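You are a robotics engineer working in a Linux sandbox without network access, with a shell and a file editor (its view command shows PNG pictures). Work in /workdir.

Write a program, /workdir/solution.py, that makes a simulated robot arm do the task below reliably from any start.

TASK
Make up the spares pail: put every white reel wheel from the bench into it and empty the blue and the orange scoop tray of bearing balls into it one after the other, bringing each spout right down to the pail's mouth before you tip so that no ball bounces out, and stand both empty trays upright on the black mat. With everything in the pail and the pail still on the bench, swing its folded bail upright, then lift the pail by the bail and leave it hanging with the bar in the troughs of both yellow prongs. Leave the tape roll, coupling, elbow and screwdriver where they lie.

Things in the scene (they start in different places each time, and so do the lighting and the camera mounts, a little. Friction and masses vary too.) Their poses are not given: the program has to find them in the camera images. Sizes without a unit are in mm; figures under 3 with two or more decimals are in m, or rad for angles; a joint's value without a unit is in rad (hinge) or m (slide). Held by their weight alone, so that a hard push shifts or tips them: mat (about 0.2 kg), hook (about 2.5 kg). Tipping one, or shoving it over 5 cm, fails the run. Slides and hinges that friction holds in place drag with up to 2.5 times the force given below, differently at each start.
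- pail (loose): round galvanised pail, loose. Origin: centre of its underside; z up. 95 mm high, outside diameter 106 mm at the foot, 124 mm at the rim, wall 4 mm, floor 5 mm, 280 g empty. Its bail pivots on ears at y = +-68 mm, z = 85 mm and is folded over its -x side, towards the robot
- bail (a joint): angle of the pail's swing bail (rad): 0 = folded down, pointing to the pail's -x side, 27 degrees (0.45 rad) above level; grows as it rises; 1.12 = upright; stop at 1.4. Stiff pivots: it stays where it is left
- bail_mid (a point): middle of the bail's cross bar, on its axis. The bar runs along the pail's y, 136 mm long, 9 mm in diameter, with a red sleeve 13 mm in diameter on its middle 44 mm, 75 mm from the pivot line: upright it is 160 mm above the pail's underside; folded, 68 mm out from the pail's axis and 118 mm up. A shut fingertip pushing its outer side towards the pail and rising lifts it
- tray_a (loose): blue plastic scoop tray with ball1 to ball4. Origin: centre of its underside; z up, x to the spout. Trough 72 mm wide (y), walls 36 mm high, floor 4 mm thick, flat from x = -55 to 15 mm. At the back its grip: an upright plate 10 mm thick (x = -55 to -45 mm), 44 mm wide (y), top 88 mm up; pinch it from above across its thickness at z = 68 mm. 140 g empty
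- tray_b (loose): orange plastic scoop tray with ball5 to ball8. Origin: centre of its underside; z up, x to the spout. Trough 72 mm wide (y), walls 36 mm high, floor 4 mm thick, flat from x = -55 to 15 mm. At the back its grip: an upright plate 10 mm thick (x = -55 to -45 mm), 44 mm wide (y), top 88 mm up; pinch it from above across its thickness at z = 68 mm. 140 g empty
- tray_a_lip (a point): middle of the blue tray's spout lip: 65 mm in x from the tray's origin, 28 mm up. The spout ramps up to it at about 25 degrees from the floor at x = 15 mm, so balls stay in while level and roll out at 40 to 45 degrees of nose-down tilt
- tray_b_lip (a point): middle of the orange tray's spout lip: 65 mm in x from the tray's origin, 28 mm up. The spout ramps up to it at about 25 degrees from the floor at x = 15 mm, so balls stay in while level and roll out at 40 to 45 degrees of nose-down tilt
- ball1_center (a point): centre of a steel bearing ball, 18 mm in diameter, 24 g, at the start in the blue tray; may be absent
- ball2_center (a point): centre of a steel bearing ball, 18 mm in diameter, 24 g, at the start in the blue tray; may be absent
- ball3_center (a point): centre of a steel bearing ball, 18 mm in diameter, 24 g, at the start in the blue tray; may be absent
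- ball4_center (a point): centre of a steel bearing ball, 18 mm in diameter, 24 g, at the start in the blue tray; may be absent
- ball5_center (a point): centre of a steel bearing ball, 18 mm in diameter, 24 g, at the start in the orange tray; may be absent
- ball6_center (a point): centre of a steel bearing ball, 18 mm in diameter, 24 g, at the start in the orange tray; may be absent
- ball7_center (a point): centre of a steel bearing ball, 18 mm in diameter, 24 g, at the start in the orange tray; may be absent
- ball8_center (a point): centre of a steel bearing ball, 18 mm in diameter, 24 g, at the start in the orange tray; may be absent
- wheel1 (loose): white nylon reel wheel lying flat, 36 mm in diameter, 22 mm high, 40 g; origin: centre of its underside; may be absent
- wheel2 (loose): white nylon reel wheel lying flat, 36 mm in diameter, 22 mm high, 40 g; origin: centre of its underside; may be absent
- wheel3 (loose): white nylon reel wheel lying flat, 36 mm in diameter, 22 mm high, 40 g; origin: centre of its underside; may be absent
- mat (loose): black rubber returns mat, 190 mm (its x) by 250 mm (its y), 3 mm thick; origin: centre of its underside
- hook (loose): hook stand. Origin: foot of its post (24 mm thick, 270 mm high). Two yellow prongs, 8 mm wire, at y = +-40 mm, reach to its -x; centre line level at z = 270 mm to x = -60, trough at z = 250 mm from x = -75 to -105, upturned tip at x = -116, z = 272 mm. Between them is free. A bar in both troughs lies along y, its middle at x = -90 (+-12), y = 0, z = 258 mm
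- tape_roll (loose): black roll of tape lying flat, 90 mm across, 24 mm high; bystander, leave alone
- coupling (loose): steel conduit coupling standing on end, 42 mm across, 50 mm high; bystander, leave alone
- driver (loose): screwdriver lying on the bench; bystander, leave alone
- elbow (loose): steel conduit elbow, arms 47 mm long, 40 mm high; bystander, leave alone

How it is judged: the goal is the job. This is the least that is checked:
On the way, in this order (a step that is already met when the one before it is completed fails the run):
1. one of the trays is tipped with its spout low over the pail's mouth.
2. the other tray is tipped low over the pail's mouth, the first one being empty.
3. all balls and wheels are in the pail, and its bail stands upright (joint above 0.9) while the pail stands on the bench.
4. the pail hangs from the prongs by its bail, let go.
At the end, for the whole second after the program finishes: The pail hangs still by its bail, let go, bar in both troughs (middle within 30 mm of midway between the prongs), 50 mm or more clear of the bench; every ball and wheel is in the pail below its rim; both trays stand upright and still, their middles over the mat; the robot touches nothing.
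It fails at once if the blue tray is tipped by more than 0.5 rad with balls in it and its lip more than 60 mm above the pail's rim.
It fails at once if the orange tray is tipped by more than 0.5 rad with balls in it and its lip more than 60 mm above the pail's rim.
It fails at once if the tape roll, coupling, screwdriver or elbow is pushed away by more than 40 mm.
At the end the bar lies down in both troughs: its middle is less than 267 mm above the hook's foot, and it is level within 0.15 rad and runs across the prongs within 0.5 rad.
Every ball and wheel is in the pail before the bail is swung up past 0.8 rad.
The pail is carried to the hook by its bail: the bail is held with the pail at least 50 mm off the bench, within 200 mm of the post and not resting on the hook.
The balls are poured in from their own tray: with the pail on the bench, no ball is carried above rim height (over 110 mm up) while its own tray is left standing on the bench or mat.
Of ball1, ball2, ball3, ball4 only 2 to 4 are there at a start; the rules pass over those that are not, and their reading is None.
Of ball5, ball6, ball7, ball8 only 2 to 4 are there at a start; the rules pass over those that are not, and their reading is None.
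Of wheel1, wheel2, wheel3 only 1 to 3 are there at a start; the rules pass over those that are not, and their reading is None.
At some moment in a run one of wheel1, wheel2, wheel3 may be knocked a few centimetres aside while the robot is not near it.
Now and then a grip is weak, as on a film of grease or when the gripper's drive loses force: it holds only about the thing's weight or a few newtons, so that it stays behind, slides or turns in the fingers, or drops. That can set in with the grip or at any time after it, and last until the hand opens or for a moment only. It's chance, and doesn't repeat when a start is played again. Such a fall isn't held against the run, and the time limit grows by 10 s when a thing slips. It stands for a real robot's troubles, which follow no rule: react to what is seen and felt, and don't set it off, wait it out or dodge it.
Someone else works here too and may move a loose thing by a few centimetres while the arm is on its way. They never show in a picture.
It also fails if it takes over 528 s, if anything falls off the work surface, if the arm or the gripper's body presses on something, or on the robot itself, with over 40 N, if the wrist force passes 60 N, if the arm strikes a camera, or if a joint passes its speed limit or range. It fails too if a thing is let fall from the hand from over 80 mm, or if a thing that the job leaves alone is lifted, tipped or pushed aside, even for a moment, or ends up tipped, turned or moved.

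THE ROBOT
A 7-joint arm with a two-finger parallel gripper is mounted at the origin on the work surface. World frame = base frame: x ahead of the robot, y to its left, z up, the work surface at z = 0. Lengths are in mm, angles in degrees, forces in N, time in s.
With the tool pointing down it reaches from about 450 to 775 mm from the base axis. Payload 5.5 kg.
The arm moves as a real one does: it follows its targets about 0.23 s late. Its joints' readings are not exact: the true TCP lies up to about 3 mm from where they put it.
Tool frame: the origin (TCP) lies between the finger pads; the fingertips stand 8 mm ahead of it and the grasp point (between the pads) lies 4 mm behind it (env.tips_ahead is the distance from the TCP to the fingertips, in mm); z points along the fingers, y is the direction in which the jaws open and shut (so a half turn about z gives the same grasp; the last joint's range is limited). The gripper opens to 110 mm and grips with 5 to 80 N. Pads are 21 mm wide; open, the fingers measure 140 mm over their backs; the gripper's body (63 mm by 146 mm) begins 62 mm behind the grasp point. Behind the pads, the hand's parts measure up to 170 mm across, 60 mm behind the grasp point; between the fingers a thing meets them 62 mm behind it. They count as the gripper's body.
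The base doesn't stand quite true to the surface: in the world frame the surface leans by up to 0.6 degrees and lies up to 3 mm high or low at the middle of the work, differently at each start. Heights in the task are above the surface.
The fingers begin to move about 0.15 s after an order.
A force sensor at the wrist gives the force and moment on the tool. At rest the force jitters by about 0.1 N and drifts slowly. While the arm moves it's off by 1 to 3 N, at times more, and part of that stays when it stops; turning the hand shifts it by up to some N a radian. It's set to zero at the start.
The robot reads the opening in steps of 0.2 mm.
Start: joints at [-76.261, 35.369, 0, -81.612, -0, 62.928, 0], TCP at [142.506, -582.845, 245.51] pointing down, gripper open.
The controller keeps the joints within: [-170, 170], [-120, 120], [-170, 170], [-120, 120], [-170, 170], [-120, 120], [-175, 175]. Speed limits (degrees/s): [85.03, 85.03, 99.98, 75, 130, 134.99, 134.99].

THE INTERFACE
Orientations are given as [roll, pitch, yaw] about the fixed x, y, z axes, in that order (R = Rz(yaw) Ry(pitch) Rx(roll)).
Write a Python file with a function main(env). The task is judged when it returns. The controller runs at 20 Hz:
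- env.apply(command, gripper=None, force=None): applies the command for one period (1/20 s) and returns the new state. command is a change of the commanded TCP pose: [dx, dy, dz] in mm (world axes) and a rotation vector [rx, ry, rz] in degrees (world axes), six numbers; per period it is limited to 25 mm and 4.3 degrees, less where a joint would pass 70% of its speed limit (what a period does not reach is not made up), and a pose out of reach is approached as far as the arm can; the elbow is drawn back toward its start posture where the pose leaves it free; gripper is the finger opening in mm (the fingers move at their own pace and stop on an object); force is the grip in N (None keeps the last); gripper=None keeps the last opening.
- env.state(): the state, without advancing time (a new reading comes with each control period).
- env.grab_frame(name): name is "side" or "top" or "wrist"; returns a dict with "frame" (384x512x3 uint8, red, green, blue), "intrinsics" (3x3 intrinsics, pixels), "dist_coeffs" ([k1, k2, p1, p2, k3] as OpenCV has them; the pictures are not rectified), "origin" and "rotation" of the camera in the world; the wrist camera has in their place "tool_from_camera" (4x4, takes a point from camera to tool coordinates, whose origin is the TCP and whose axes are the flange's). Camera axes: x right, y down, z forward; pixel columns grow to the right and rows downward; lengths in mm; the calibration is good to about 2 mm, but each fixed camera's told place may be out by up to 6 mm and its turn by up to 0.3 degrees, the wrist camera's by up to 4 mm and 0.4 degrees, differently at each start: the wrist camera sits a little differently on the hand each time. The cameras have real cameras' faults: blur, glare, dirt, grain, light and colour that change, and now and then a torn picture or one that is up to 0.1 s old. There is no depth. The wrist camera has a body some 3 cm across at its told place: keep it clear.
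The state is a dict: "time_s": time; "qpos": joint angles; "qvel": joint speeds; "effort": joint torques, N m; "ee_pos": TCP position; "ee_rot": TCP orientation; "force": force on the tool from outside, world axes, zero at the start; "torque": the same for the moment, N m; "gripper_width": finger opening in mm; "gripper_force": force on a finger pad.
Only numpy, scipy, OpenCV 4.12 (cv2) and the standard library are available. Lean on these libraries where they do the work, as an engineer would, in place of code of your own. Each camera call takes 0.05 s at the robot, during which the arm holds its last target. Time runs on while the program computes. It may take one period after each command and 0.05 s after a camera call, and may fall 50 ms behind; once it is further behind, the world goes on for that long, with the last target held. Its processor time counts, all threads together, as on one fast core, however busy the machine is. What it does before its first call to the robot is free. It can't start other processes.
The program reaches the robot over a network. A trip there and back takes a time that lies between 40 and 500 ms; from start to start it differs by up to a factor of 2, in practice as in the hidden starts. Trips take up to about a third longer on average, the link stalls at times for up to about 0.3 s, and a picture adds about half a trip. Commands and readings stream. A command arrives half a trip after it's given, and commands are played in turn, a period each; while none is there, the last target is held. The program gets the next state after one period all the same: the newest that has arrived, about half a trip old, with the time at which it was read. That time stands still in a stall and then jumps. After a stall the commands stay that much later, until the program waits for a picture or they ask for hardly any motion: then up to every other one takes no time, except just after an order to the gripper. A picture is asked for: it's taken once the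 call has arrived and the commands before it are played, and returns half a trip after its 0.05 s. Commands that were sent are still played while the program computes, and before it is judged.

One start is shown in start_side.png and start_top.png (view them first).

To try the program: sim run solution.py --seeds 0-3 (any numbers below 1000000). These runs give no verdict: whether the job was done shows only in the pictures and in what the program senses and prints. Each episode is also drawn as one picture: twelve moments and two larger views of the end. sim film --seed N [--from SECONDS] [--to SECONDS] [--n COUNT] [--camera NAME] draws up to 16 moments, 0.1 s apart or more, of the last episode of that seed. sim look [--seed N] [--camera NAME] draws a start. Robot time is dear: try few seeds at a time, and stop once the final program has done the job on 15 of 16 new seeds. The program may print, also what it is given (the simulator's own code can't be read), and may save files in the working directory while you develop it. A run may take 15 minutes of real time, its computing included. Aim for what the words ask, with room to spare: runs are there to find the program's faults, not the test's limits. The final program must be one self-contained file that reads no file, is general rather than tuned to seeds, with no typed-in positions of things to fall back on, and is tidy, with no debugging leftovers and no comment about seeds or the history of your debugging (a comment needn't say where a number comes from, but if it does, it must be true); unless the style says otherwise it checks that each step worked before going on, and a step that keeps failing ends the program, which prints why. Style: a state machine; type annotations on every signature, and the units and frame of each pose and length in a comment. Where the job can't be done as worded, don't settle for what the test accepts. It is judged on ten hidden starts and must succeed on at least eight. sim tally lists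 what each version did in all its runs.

View /workdir/start_side.png

View /workdir/start_top.png

```bash
cd /workdir; ls -la; sim --help; sim run --help; sim look --help; sim film --help; nproc; python3 -c "import cv2,scipy,numpy;print(cv2.__version__,scipy.__version__,numpy.__version__)"; python3 -m pip list 2>/dev/null
```

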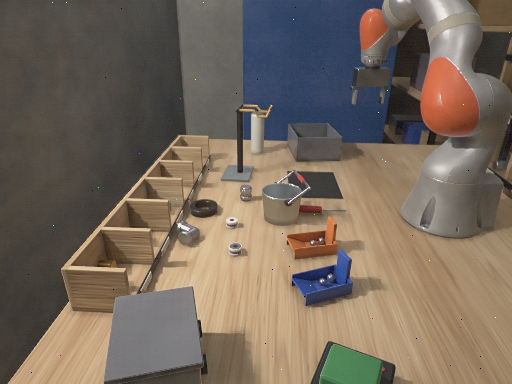

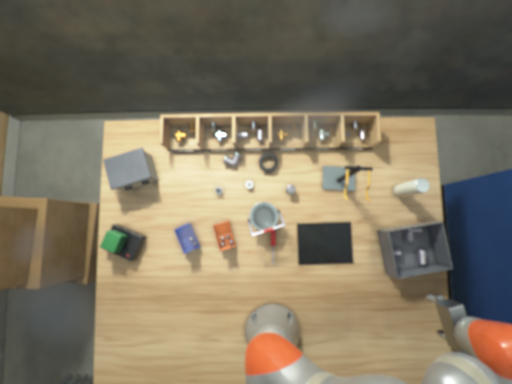

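```text
total 496
drwxr-xr-x  3 agent agent   4096 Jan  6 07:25 .
drwxr-xr-x 23 root  root    4096 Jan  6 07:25 ..
drwxr-xr-x  2 agent agent   4096 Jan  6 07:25 pics
-rw-r--r--  1 agent agent 288108 Jan  1  1970 start_side.png
-rw-r--r--  1 agent agent 201256 Jan  1  1970 start_top.png
usage: sim [-h] {run,look,film,tally} ...

positional arguments:
  {run,look,film,tally}

options:
  -h, --help            show this help message and exit
usage: sim run [-h] [--seeds SEEDS] [--film] program

positional arguments:
  program

options:
  -h, --help     show this help message and exit
  --seeds SEEDS
  --film
usage: sim look [-h] [--seed SEED] [--camera CAMERA]

options:
  -h, --help       show this help message and exit
  --seed SEED
  --camera CAMERA
usage: sim film [-h] [--seed SEED] [--from START] [--to STOP] [--n N]
                [--camera CAMERA]

options:
  -h, --help       show this help message and exit
  --seed SEED
  --from START
  --to STOP
  --n N
  --camera CAMERA
4
4.12.0 1.16.1 2.3.5
```

```bash
cd /workdir; for s in 0 1 2 3; do sim look --seed $s; done; sim look --seed 0 --camera wrist; ls -la pics; sim tally
```

```text
picture: /workdir/pics/look_1.png
picture: /workdir/pics/look_2.png
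picture: /workdir/pics/look_3.png
picture: /workdir/pics/look_4.png
picture: /workdir/pics/look_5.png
total 1312
drwxr-xr-x 2 agent agent   4096 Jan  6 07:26 .
drwxr-xr-x 3 agent agent   4096 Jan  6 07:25 ..
-rw-r--r-- 1 agent agent 268201 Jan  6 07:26 look_1.png
-rw-r--r-- 1 agent agent 274710 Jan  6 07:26 look_2.png
-rw-r--r-- 1 agent agent 267181 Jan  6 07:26 look_3.png
-rw-r--r-- 1 agent agent 293874 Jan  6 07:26 look_4.png
-rw-r--r-- 1 agent agent 218551 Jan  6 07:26 look_5.png
no runs yet
```

```bash
cd /workdir; python3 -c "
import cv2,numpy as np
im=[cv2.imread(f'pics/look_{i}.png') for i in range(1,6)]
print([i.shape for i in im])
cv2.imwrite('m.png',np.vstack([np.hstack(im[:2]),np.hstack(im[2:4])]))"
```

View /workdir/m.png

View /workdir/pics/look_5.png

```text
[(384, 512, 3), (384, 512, 3), (384, 512, 3), (384, 512, 3), (384, 512, 3)]
```

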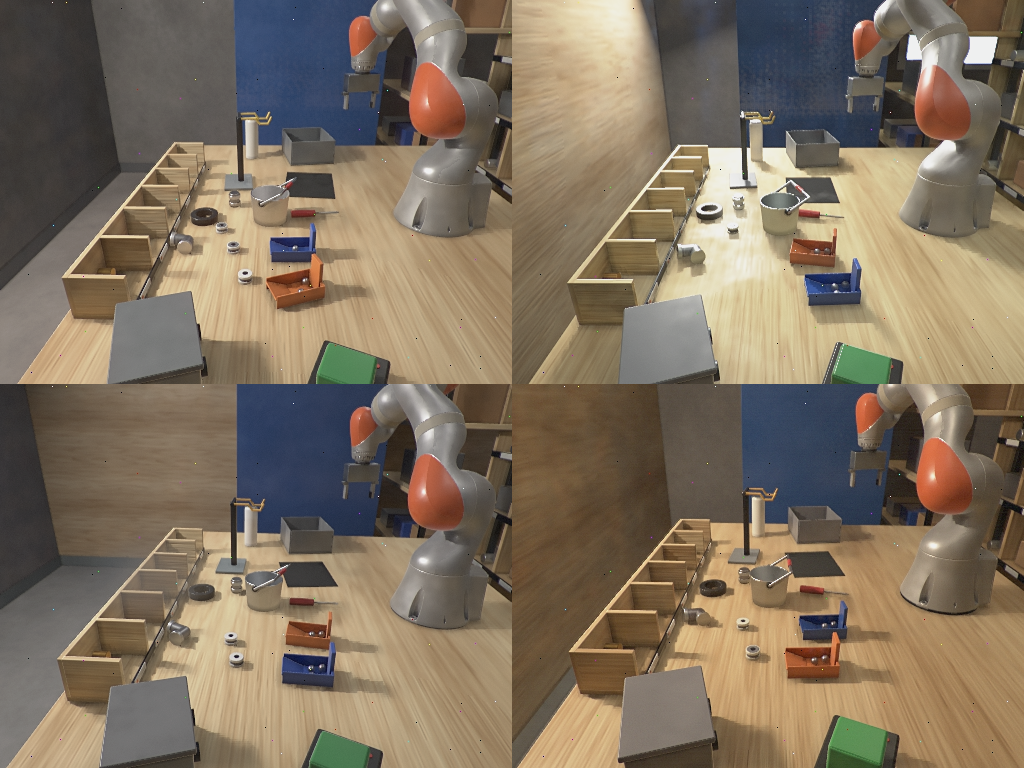

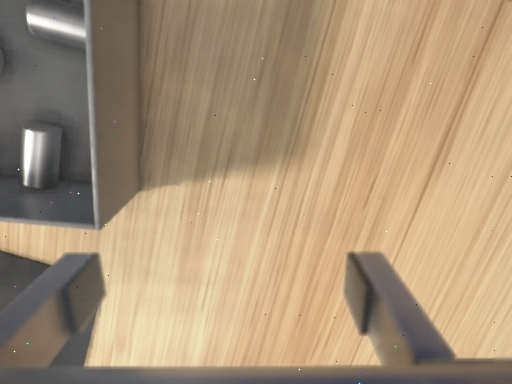

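```bash
cd /workdir; mkdir -p data; cat > survey.py <<'E'
import numpy as np, cv2, pickle, time
from scipy.spatial.transform import Rotation as Ro
def main(env):
    s=env.state(); print(s, env.tips_ahead)
    for n in ("side","top","wrist"):
        f=env.grab_frame(n); print(n,{k:(np.round(np.array(v),4).tolist() if k!='frame' else None) for k,v in f.items()}, env.state()['time_s'])
E
sim run survey.py --seeds 0
```

```text
seed 0: ran (3.17 s)
  peaks (forces smoothed over 0.04 s; joint_speed as a share of its limit): {'wrist_N': 0.04, 'joint_speed': 0.0}
  printed:
    {'time_s': 0.0, 'qpos': array([-7.62620342e+01,  3.53679355e+01,  2.59822625e-03, -8.16115665e+01,
           -4.89627289e-06,  6.29244262e+01,  2.56146069e-03]), 'qvel': array([-0.22420808, -0.08674983, -0.19243387, -0.01849388,  0.11052278,
            0.3336389 ,  0.02736151]), 'effort': array([-7.10552071e-02, -5.98210453e+01, -5.46647650e-01,  2.47918596e+01,
           -6.55074615e-01, -1.31286793e-02,  1.24191125e-02]), 'ee_pos': array([ 142.52211532, -582.86414113,  245.52148213]), 'ee_rot': array([1.79998496e+02, 9.60716257e-02, 1.03737523e+02]), 'force': array([0., 0., 0.]), 'torque': array([-0.00146493, -0.00094757, -0.00220349]), 'gripper_force': 0.0, 'gripper_width': 110.432} 8.0
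    side {'frame': None, 'intrinsics': [[369.616, 0.0, 258.4227], [0.0, 369.728, 193.2013], [0.0, 0.0, 1.0]], 'dist_coeffs': [0.0059, -0.0444, -0.0001, -0.0001, 0.03], 'origin': [526.8626, 1078.6605, 582.6927], 'rotation': [-114.9594, 0.2388, -177.9518]} 0.4167
    top {'frame': None, 'intrinsics': [[267.2, 0.0, 264.4143], [0.0, 267.2, 198.3571], [0.0, 0.0, 1.0]], 'dist_coeffs': [-0.0295, 0.0, 0.0, 0.0, 0.0], 'origin': [460.4986, 23.9311, 1247.8459], 'rotation': [-174.9172, 0.3552, -89.3647]} 1.0667
    wrist {'frame': None, 'intrinsics': [[348.52, 0.0, 257.428], [0.0, 348.08, 192.78], [0.0, 0.0, 1.0]], 'dist_coeffs': [-0.0536, 0.0594, -0.0008, -0.0, -0.0202], 'tool_from_camera': [[-0.0007, 0.9486, 0.3165, -83.5068], [-1.0, -0.0005, -0.0008, -17.4827], [-0.0006, -0.3165, 0.9486, -128.6105], [0.0, 0.0, 0.0, 1.0]]} 1.6667
1 run
```

```bash
cd /workdir; cat > survey.py <<'E'
import numpy as np, cv2, pickle, time, os
from scipy.spatial.transform import Rotation as Ro
def main(env):
    tag=str(int(time.time()*10)%1000000)
    s=env.state()
    P=np.array(s['ee_pos']); R=Ro.from_euler('xyz',s['ee_rot'],degrees=True)
    out=[]
    def grab(n):
        f=env.grab_frame(n); f['name']=n; f['state']=env.state(); out.append(f)
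    def go(p,yaw,log=False):
        nonlocal P,R
        R1=Ro.from_euler('xyz',[180,0,yaw],degrees=True); d=np.array(p)-P; rv=(R1*R.inv()).as_rotvec(degrees=True)
        n=int(max(np.linalg.norm(d)/8,np.linalg.norm(rv)/2.5,4)*1.5)
        u=np.linspace(0,1,n+1); u=u*u*(3-2*u)
        for k in np.diff(u): s=env.apply(np.r_[d*k,rv*k])
        P=np.array(p,float);R=R1
        for i in range(22):
            s=env.apply(np.zeros(6))
            if log and i%2==0: print(round(s['time_s'],2),np.round(s['ee_pos']-P,2),np.round(np.abs(s['qvel']).max(),2))
        print(np.round(s['time_s'],1),np.round(s['ee_pos']-P,2),np.round(s['ee_rot'],2),np.round(s['qpos']),np.round(s['force'],2))
    grab('side');grab('top');grab('top');grab('side')
    go([300,-480,360],140)
    go([560,-280,360],180,True);grab('wrist')
    go([560,-280,360],90);grab('wrist')
    go([560,0,300],180);grab('wrist')
    go([560,0,220],270);grab('wrist')
    go([620,150,220],180);grab('wrist')
    go([520,250,220],180);grab('wrist')
    go([480,280,160],270);grab('wrist')
    pickle.dump(out,open(f'/workdir/data/s{tag}.pkl','wb')); print(tag)
E
sim run survey.py --seeds 0-2; ls data
```

```text
seed 0: ran (37.48 s)
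  peaks (forces smoothed over 0.04 s; joint_speed as a share of its limit): {'wrist_N': 0.83, 'joint_speed': 0.39}
  printed:
    5.4 [-0.04  0.01 -0.07] [-1.8000e+02 -1.0000e-02  1.3999e+02] [-62.  25.   6. -80.  -3.  75. -16.] [-1.07 -0.07  0.02]
    8.56 [-2.742e+01 -2.133e+01 -2.000e-02] 9.6
    8.66 [-19.93 -15.56   0.04] 8.64
    8.75 [-14.04 -10.94  -0.  ] 7.9
    8.85 [-8.79 -6.83  0.  ] 6.38
    8.96 [-4.63 -3.6  -0.  ] 5.1
    9.06 [-2.23 -1.69 -0.04] 3.72
    9.16 [-1.04 -0.78 -0.04] 3.06
    9.24 [-0.53 -0.39 -0.03] 3.12
    9.33 [-0.26 -0.21 -0.02] 3.07
    9.45 [-0.07 -0.02  0.03] 3.11
    9.56 [-0.04 -0.03  0.01] 3.01
    9.6 [-0.04 -0.   -0.05] [-1.8e+02 -1.0e-02  1.8e+02] [-31.  34.   8. -67.  -4.  79. -24.] [-1.47 -0.77  0.04]
    14.1 [-0.04  0.02 -0.01] [-180.     -0.     90.01] [-22.  34.  -7. -67.   4.  79.  61.] [ 0.16 -0.01 -0.03]
    18.5 [ 0.   -0.04 -0.  ] [-180.     -0.    179.99] [ -7.  28.  10. -86.  -5.  67.   4.] [-1.41 -0.89  0.08]
    22.9 [-0.02  0.02 -0.  ] [-1.800e+02 -1.000e-02 -9.001e+01] [ -9.  33.  13. -91.  -8.  57. -84.] [-0.7  -2.22  0.08]
    27.4 [-0.06 -0.02 -0.04] [-1.8000e+02 -1.0000e-02 -1.7995e+02] [ 18.  42.  -7. -75.   5.  64.  10.] [-1.28 -0.66 -0.05]
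    30.7 [ 0.14 -0.15 -0.01] [-1.8e+02 -1.0e-02 -1.8e+02] [ 27.  34.  -2. -87.   2.  58.  25.] [-1.36 -0.74  0.04]
    35.2 [ 0.01 -0.02 -0.  ] [ 1.800e+02 -1.000e-02 -9.004e+01] [ 22.  37.  11. -94.  -9.  50. -53.] [-0.6  -2.39  0.02]
    207208
seed 1: ran (37.53 s)
  peaks (forces smoothed over 0.04 s; joint_speed as a share of its limit): {'wrist_N': 0.83, 'joint_speed': 0.39}
  printed:
    5.6 [-0.03 -0.05  0.02] [-1.8000e+02  1.0000e-02  1.3999e+02] [-62.  25.   6. -80.  -3.  75. -16.] [0.45 0.57 0.11]
    8.67 [-3.003e+01 -2.341e+01  3.000e-02] 9.77
    8.75 [-23.51 -18.38   0.04] 9.03
    8.84 [-1.709e+01 -1.332e+01 -1.000e-02] 8.36
    8.94 [-11.23  -8.77   0.04] 6.98
    9.03 [-7.34 -5.77  0.04] 5.79
    9.18 [-2.69 -2.16  0.01] 3.89
    9.28 [-1.24 -0.97 -0.01] 3.44
    9.38 [-0.54 -0.41  0.01] 3.24
    9.39 [-0.51 -0.4  -0.02] 3.39
    9.56 [-0.13 -0.1  -0.  ] 3.28
    9.65 [-0.05 -0.06  0.01] 3.06
    9.7 [-0.03 -0.06  0.04] [-1.8000e+02  1.0000e-02  1.7999e+02] [-31.  34.   8. -67.  -4.  79. -24.] [0.26 1.13 0.1 ]
    14.2 [ 0.01 -0.04  0.01] [180.     0.    90.02] [-22.  34.  -8. -67.   4.  79.  61.] [-0.11  0.09 -0.12]
    18.8 [-0.02 -0.06 -0.02] [-180.     -0.    179.99] [ -7.  28.  10. -86.  -5.  67.   4.] [0.33 0.89 0.07]
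    23.2 [-0.04 -0.02  0.01] [180.     0.   -90.02] [ -9.  33.  13. -91.  -8.  57. -84.] [-0.75  1.65  0.23]
    27.8 [-0.01 -0.06  0.03] [-180.      0.   -179.99] [ 18.  42.  -7. -75.   5.  64.  10.] [0.21 1.02 0.02]
    30.9 [ 0.05 -0.06  0.01] [ 180.    0. -180.] [ 27.  34.  -2. -87.   1.  58.  25.] [0.47 1.19 0.  ]
    35.3 [-0.01 -0.02  0.  ] [180.     0.   -90.02] [ 22.  37.  11. -94.  -9.  50. -53.] [-0.75  1.52  0.22]
    207208
seed 2: ran (37.99 s)
  peaks (forces smoothed over 0.04 s; joint_speed as a share of its limit): {'wrist_N': 1.02, 'joint_speed': 0.39}
  printed:
    5.6 [-0.1  -0.06 -0.07] [180.     0.   139.98] [-63.  25.   7. -80.  -3.  75. -16.] [-0.19  0.06  0.14]
    8.8 [-31.48 -24.51   0.04] 10.19
    8.89 [-24.16 -18.87   0.03] 9.33
    9.01 [-16.07 -12.54   0.  ] 8.09
    9.09 [-11.25  -8.8   -0.  ] 7.03
    9.18 [-6.99 -5.48  0.02] 5.66
    9.24 [-4.88 -3.8  -0.04] 5.26
    9.4 [-1.53 -1.19 -0.02] 3.08
    9.47 [-0.85 -0.65  0.  ] 3.14
    9.57 [-0.39 -0.28 -0.02] 3.45
    9.62 [-0.27 -0.21  0.01] 3.22
    9.8 [-0.09 -0.02 -0.02] 3.0
    9.8 [-0.04 -0.02  0.  ] [180.     0.   179.99] [-31.  34.   8. -67.  -4.  79. -24.] [-0.21  0.16  0.14]
    14.4 [-0.01 -0.01 -0.02] [180.     0.    90.01] [-22.  34.  -7. -67.   4.  79.  61.] [ 0.07 -0.1  -0.1 ]
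    18.9 [-0.03 -0.08  0.  ] [180.    -0.   179.98] [ -7.  28.  10. -86.  -5.  67.   4.] [-0.08  0.3   0.03]
    23.4 [-0.02 -0.05  0.02] [-180.     -0.    -90.02] [ -9.  33.  13. -91.  -8.  57. -84.] [-0.61  0.33  0.22]
    27.9 [-0.07 -0.   -0.  ] [ 180.      0.   -179.97] [ 18.  42.  -7. -75.   5.  64.  10.] [-0.07  0.16  0.19]
    31.0 [ 0.07 -0.14 -0.01] [180.    -0.   179.99] [ 27.  34.  -2. -87.   2.  58.  25.] [ 0.    0.15 -0.14]
    35.7 [-0.01 -0.04  0.03] [-180.      0.    -90.02] [ 22.  37.  11. -94.  -9.  50. -53.] [-0.44  0.24 -0.03]
    207208
seed 0 drawn, picture: /workdir/pics/film_4_0.png
seed 1 drawn, picture: /workdir/pics/film_4_1.png
seed 2 drawn, picture: /workdir/pics/film_4_2.png
3 run
s207208.pkl
```

```bash
cd /workdir; cat > show.py <<'E'
import sys,pickle,cv2,numpy as np
def mont(ims,c=3):
    ims=list(ims)
    while len(ims)%c: ims.append(np.zeros_like(ims[0]))
    return np.vstack([np.hstack(ims[i:i+c]) for i in range(0,len(ims),c)])
if __name__=='__main__':
    d=pickle.load(open(sys.argv[1],'rb'))
    idx=[int(a) for a in sys.argv[2:]] or range(len(d))
    cv2.imwrite('m.png',mont([d[i]['frame'][...,::-1] for i in idx]))
E
mv data/s207208.pkl data/s2.pkl; python3 show.py data/s2.pkl 1 3 4 5 6 7 8 9 10
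```

View /workdir/m.png

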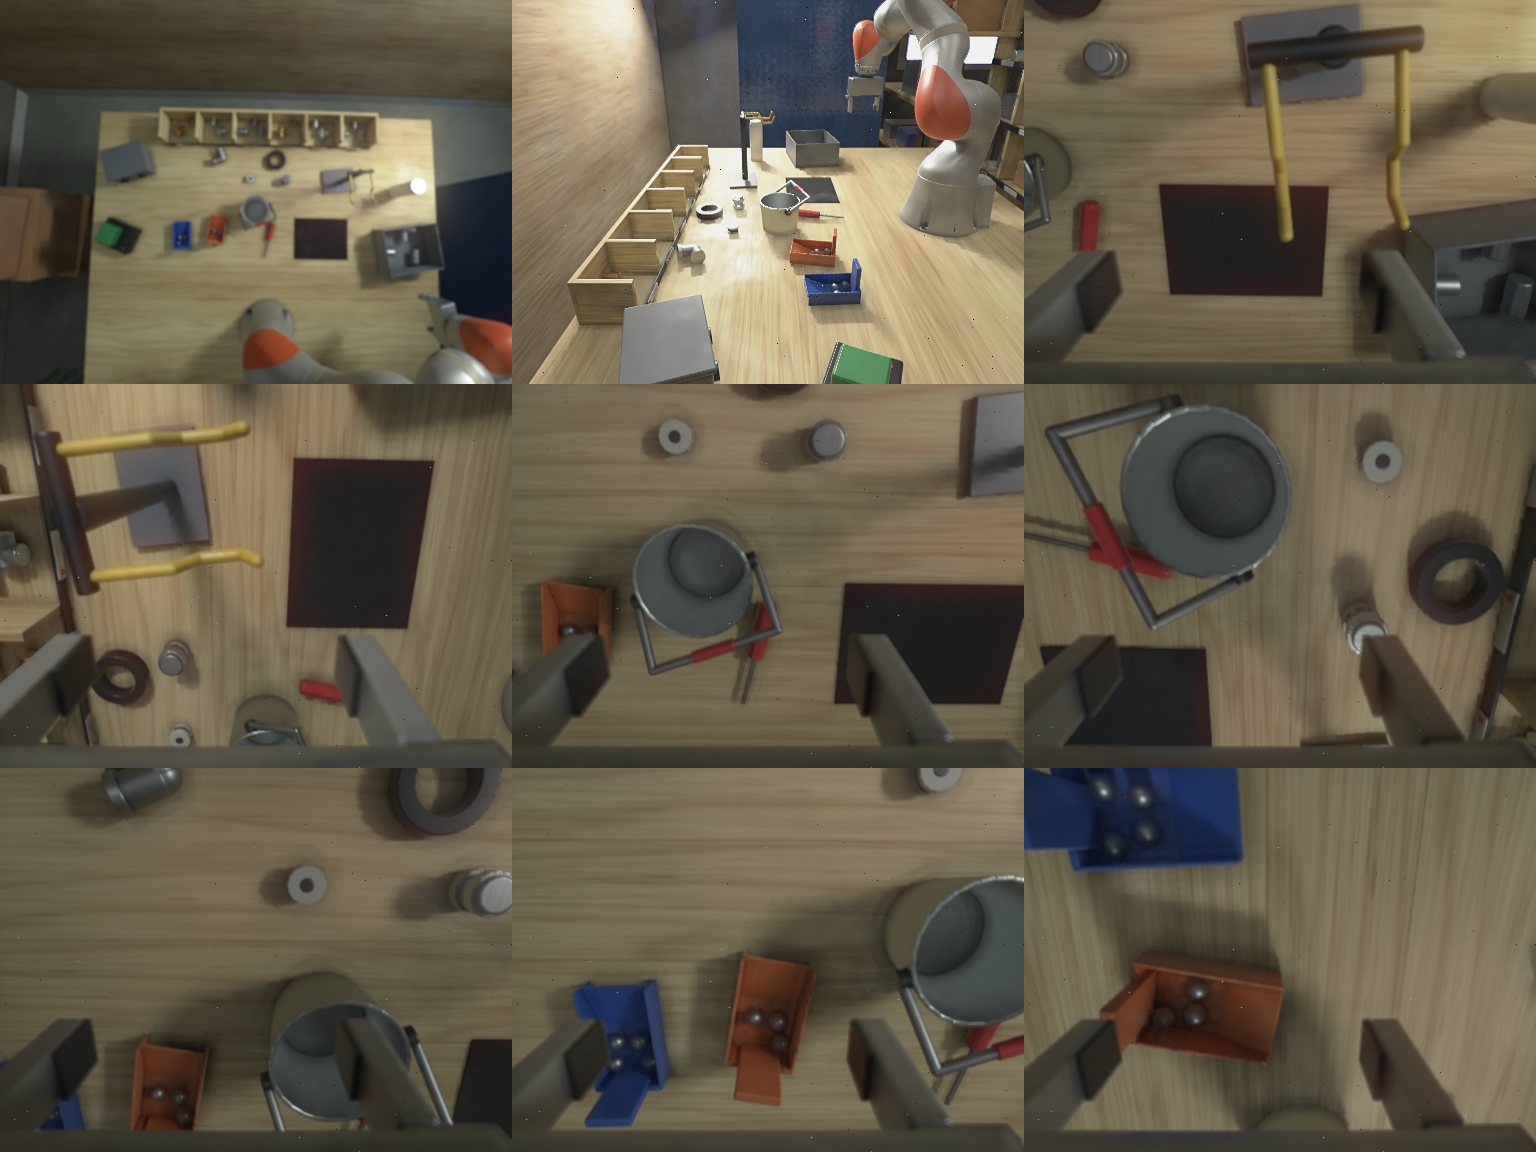

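```bash
cd /workdir; for s in 0 2 3 4 5 6 7 8 9 10 11 12; do sim look --seed $s --camera top; done >l.txt; python3 -c "
import cv2,numpy as np
from show import mont
fs=[l.split()[-1] for l in open('l.txt')]
cv2.imwrite('m.png',mont([cv2.resize(cv2.imread(f)[110:300,130:430],None,fx=2,fy=2,interpolation=cv2.INTER_CUBIC) for f in fs]))
import pickle
d=pickle.load(open('data/s2.pkl','rb'))
cv2.imwrite('m2.png',mont([cv2.resize(d[i]['frame'][...,::-1],None,fx=2,fy=2,interpolation=cv2.INTER_CUBIC) for i in (5,7,9,10)],2))
"
```

View /workdir/m.png

View /workdir/m2.png

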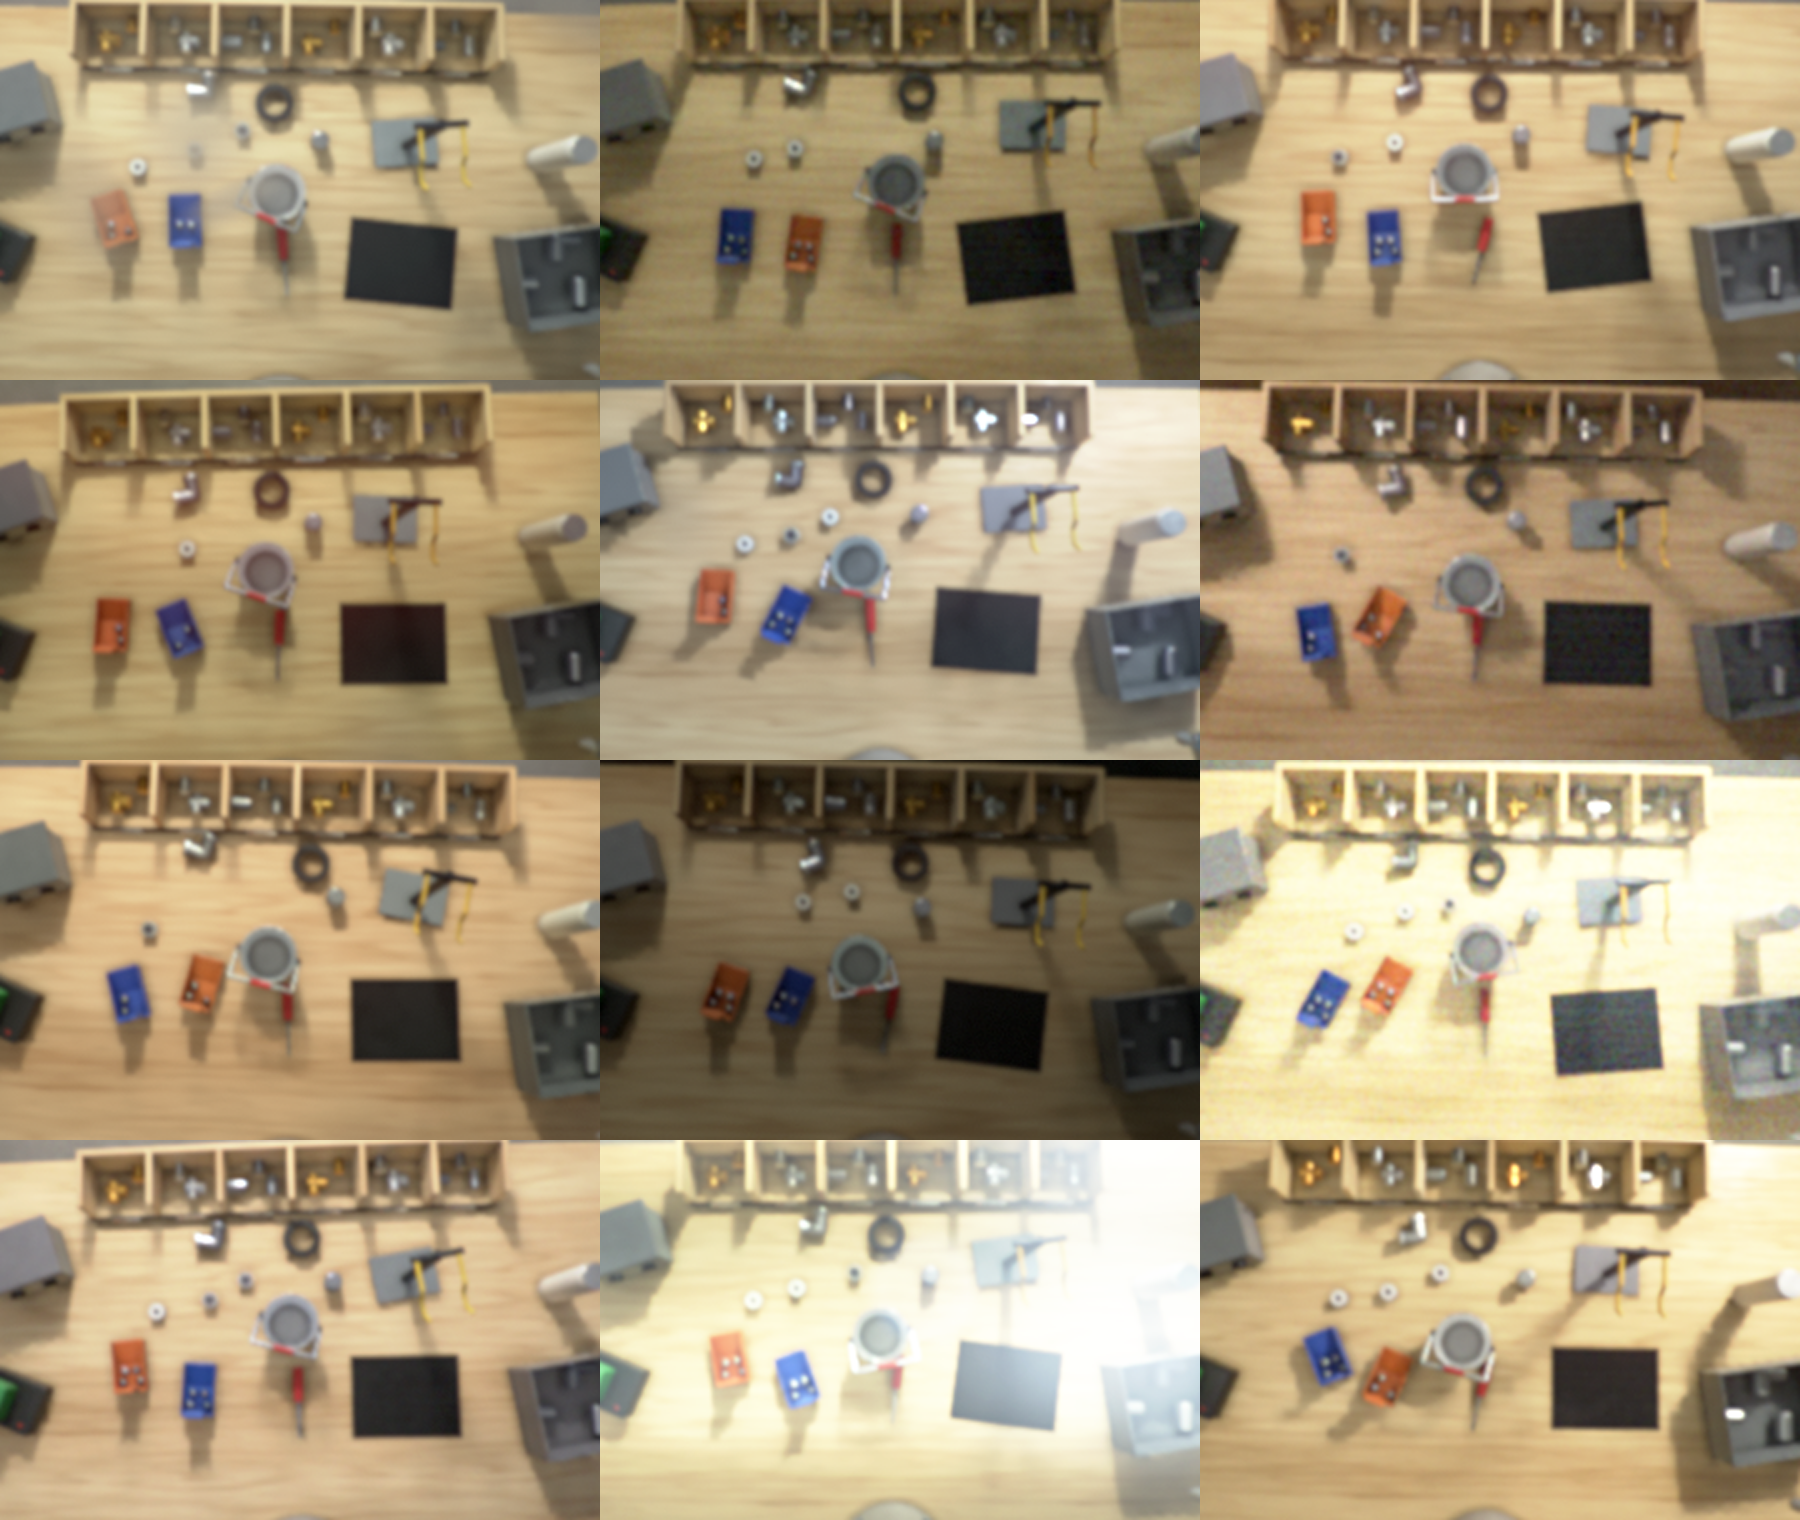

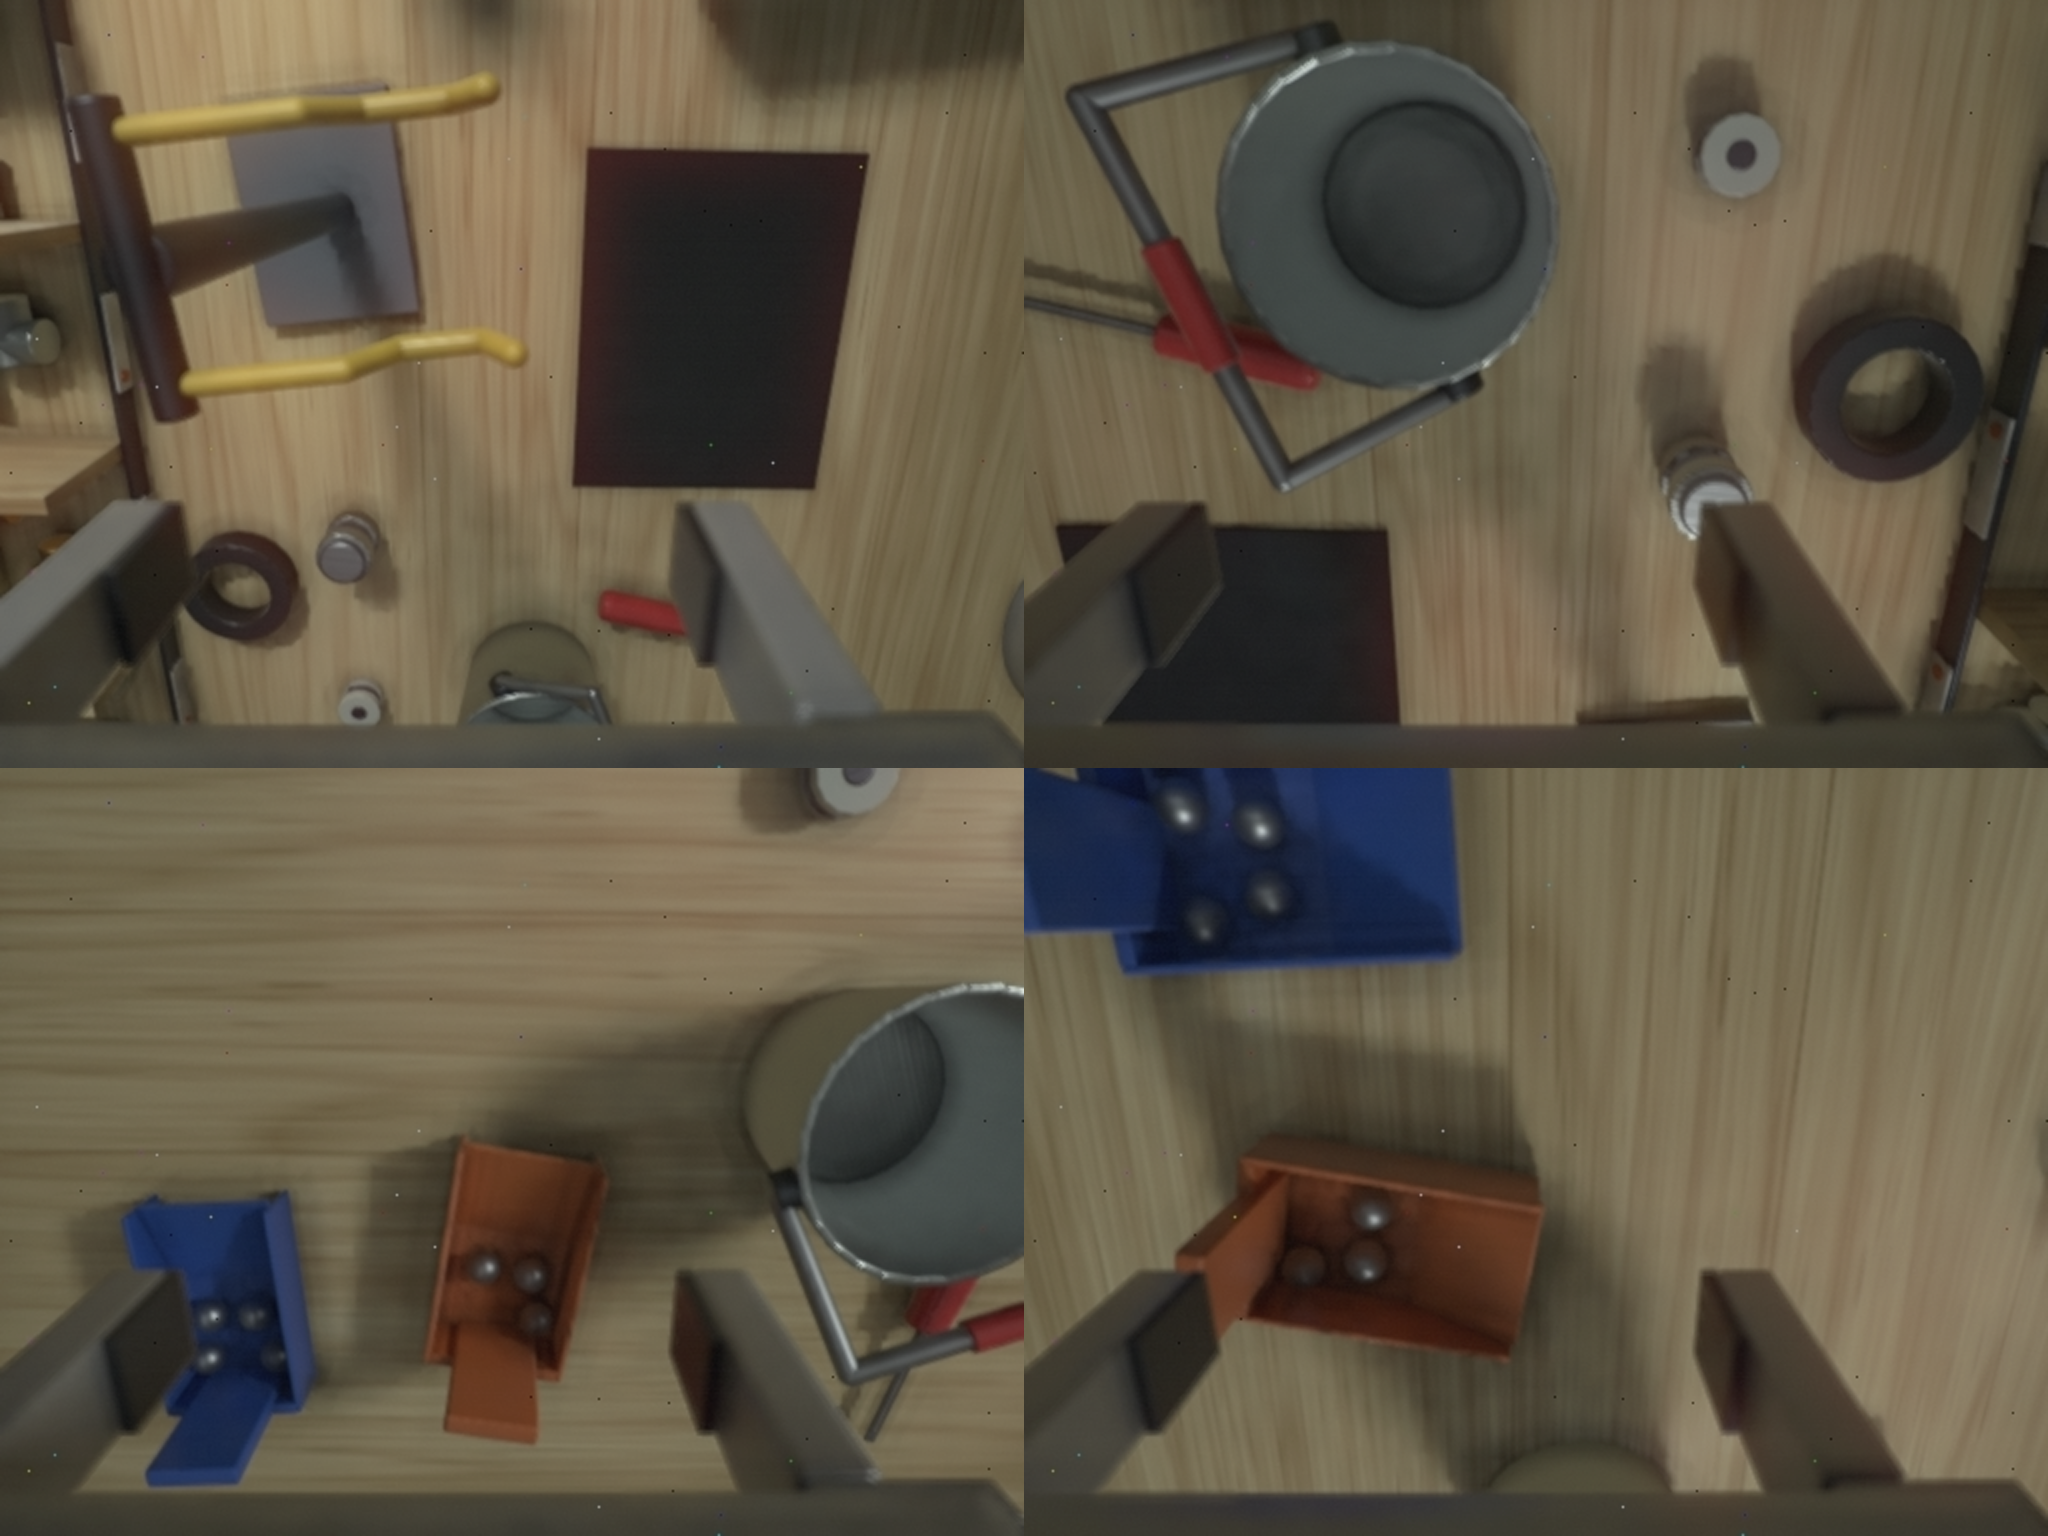

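```bash
cd /workdir; python3 - <<'E'
s=open('survey.py').read()
a=s.index("    grab('side');grab('top')")
s=s[:a]+'''    grab('side');grab('top')
    tag=str(int(out[0]['origin'][0]*1000))
    go([330,-480,400],145)
    for p,y in (([610,-250,400],180),([610,0,400],180),([610,250,400],180),([620,200,200],180),([510,300,180],270),([540,50,260],270),([540,-50,260],90),([570,-240,330],270)):
        go(p,y) if not (y==270 and p[1]<0) else (go([560,-100,360],180),go(p,y))
        grab('wrist')
    pickle.dump(out,open(f'/workdir/data/s{tag}.pkl','wb')); print(tag)
'''
s=s.replace("range(22)","range(16)").replace("        print(np.round(s['time_s'],1)","        if 0: print(np.round(s['time_s'],1)")
open('survey.py','w').write(s)
E
sim run survey.py --seeds 0,8,9,11; ls data
```

```text
seed 0: ran (44.39 s)
  peaks (forces smoothed over 0.04 s; joint_speed as a share of its limit): {'wrist_N': 0.69, 'joint_speed': 0.41}
  printed:
    526862
seed 8: ran (46.68 s)
  peaks (forces smoothed over 0.04 s; joint_speed as a share of its limit): {'wrist_N': 1.23, 'joint_speed': 0.41}; upsets: ['wheel3 knocked at 16.1 s']
  printed:
    553556
seed 9: ran (43.79 s, 0.07 s of it while the program computed)
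  peaks (forces smoothed over 0.04 s; joint_speed as a share of its limit): {'wrist_N': 0.72, 'joint_speed': 0.41}; upsets: ['wheel3 knocked at 40.5 s']
  printed:
    522827
seed 11: ran (46.95 s)
  peaks (forces smoothed over 0.04 s; joint_speed as a share of its limit): {'wrist_N': 1.12, 'joint_speed': 0.41}; upsets: ['wheel3 knocked at 24.0 s']
  printed:
    541278
seed 0 drawn, picture: /workdir/pics/film_8_0.png
seed 8 drawn, picture: /workdir/pics/film_8_8.png
seed 9 drawn, picture: /workdir/pics/film_8_9.png
seed 11 drawn, picture: /workdir/pics/film_8_11.png
4 run
s2.pkl
s522827.pkl
s526862.pkl
s541278.pkl
s553556.pkl
```

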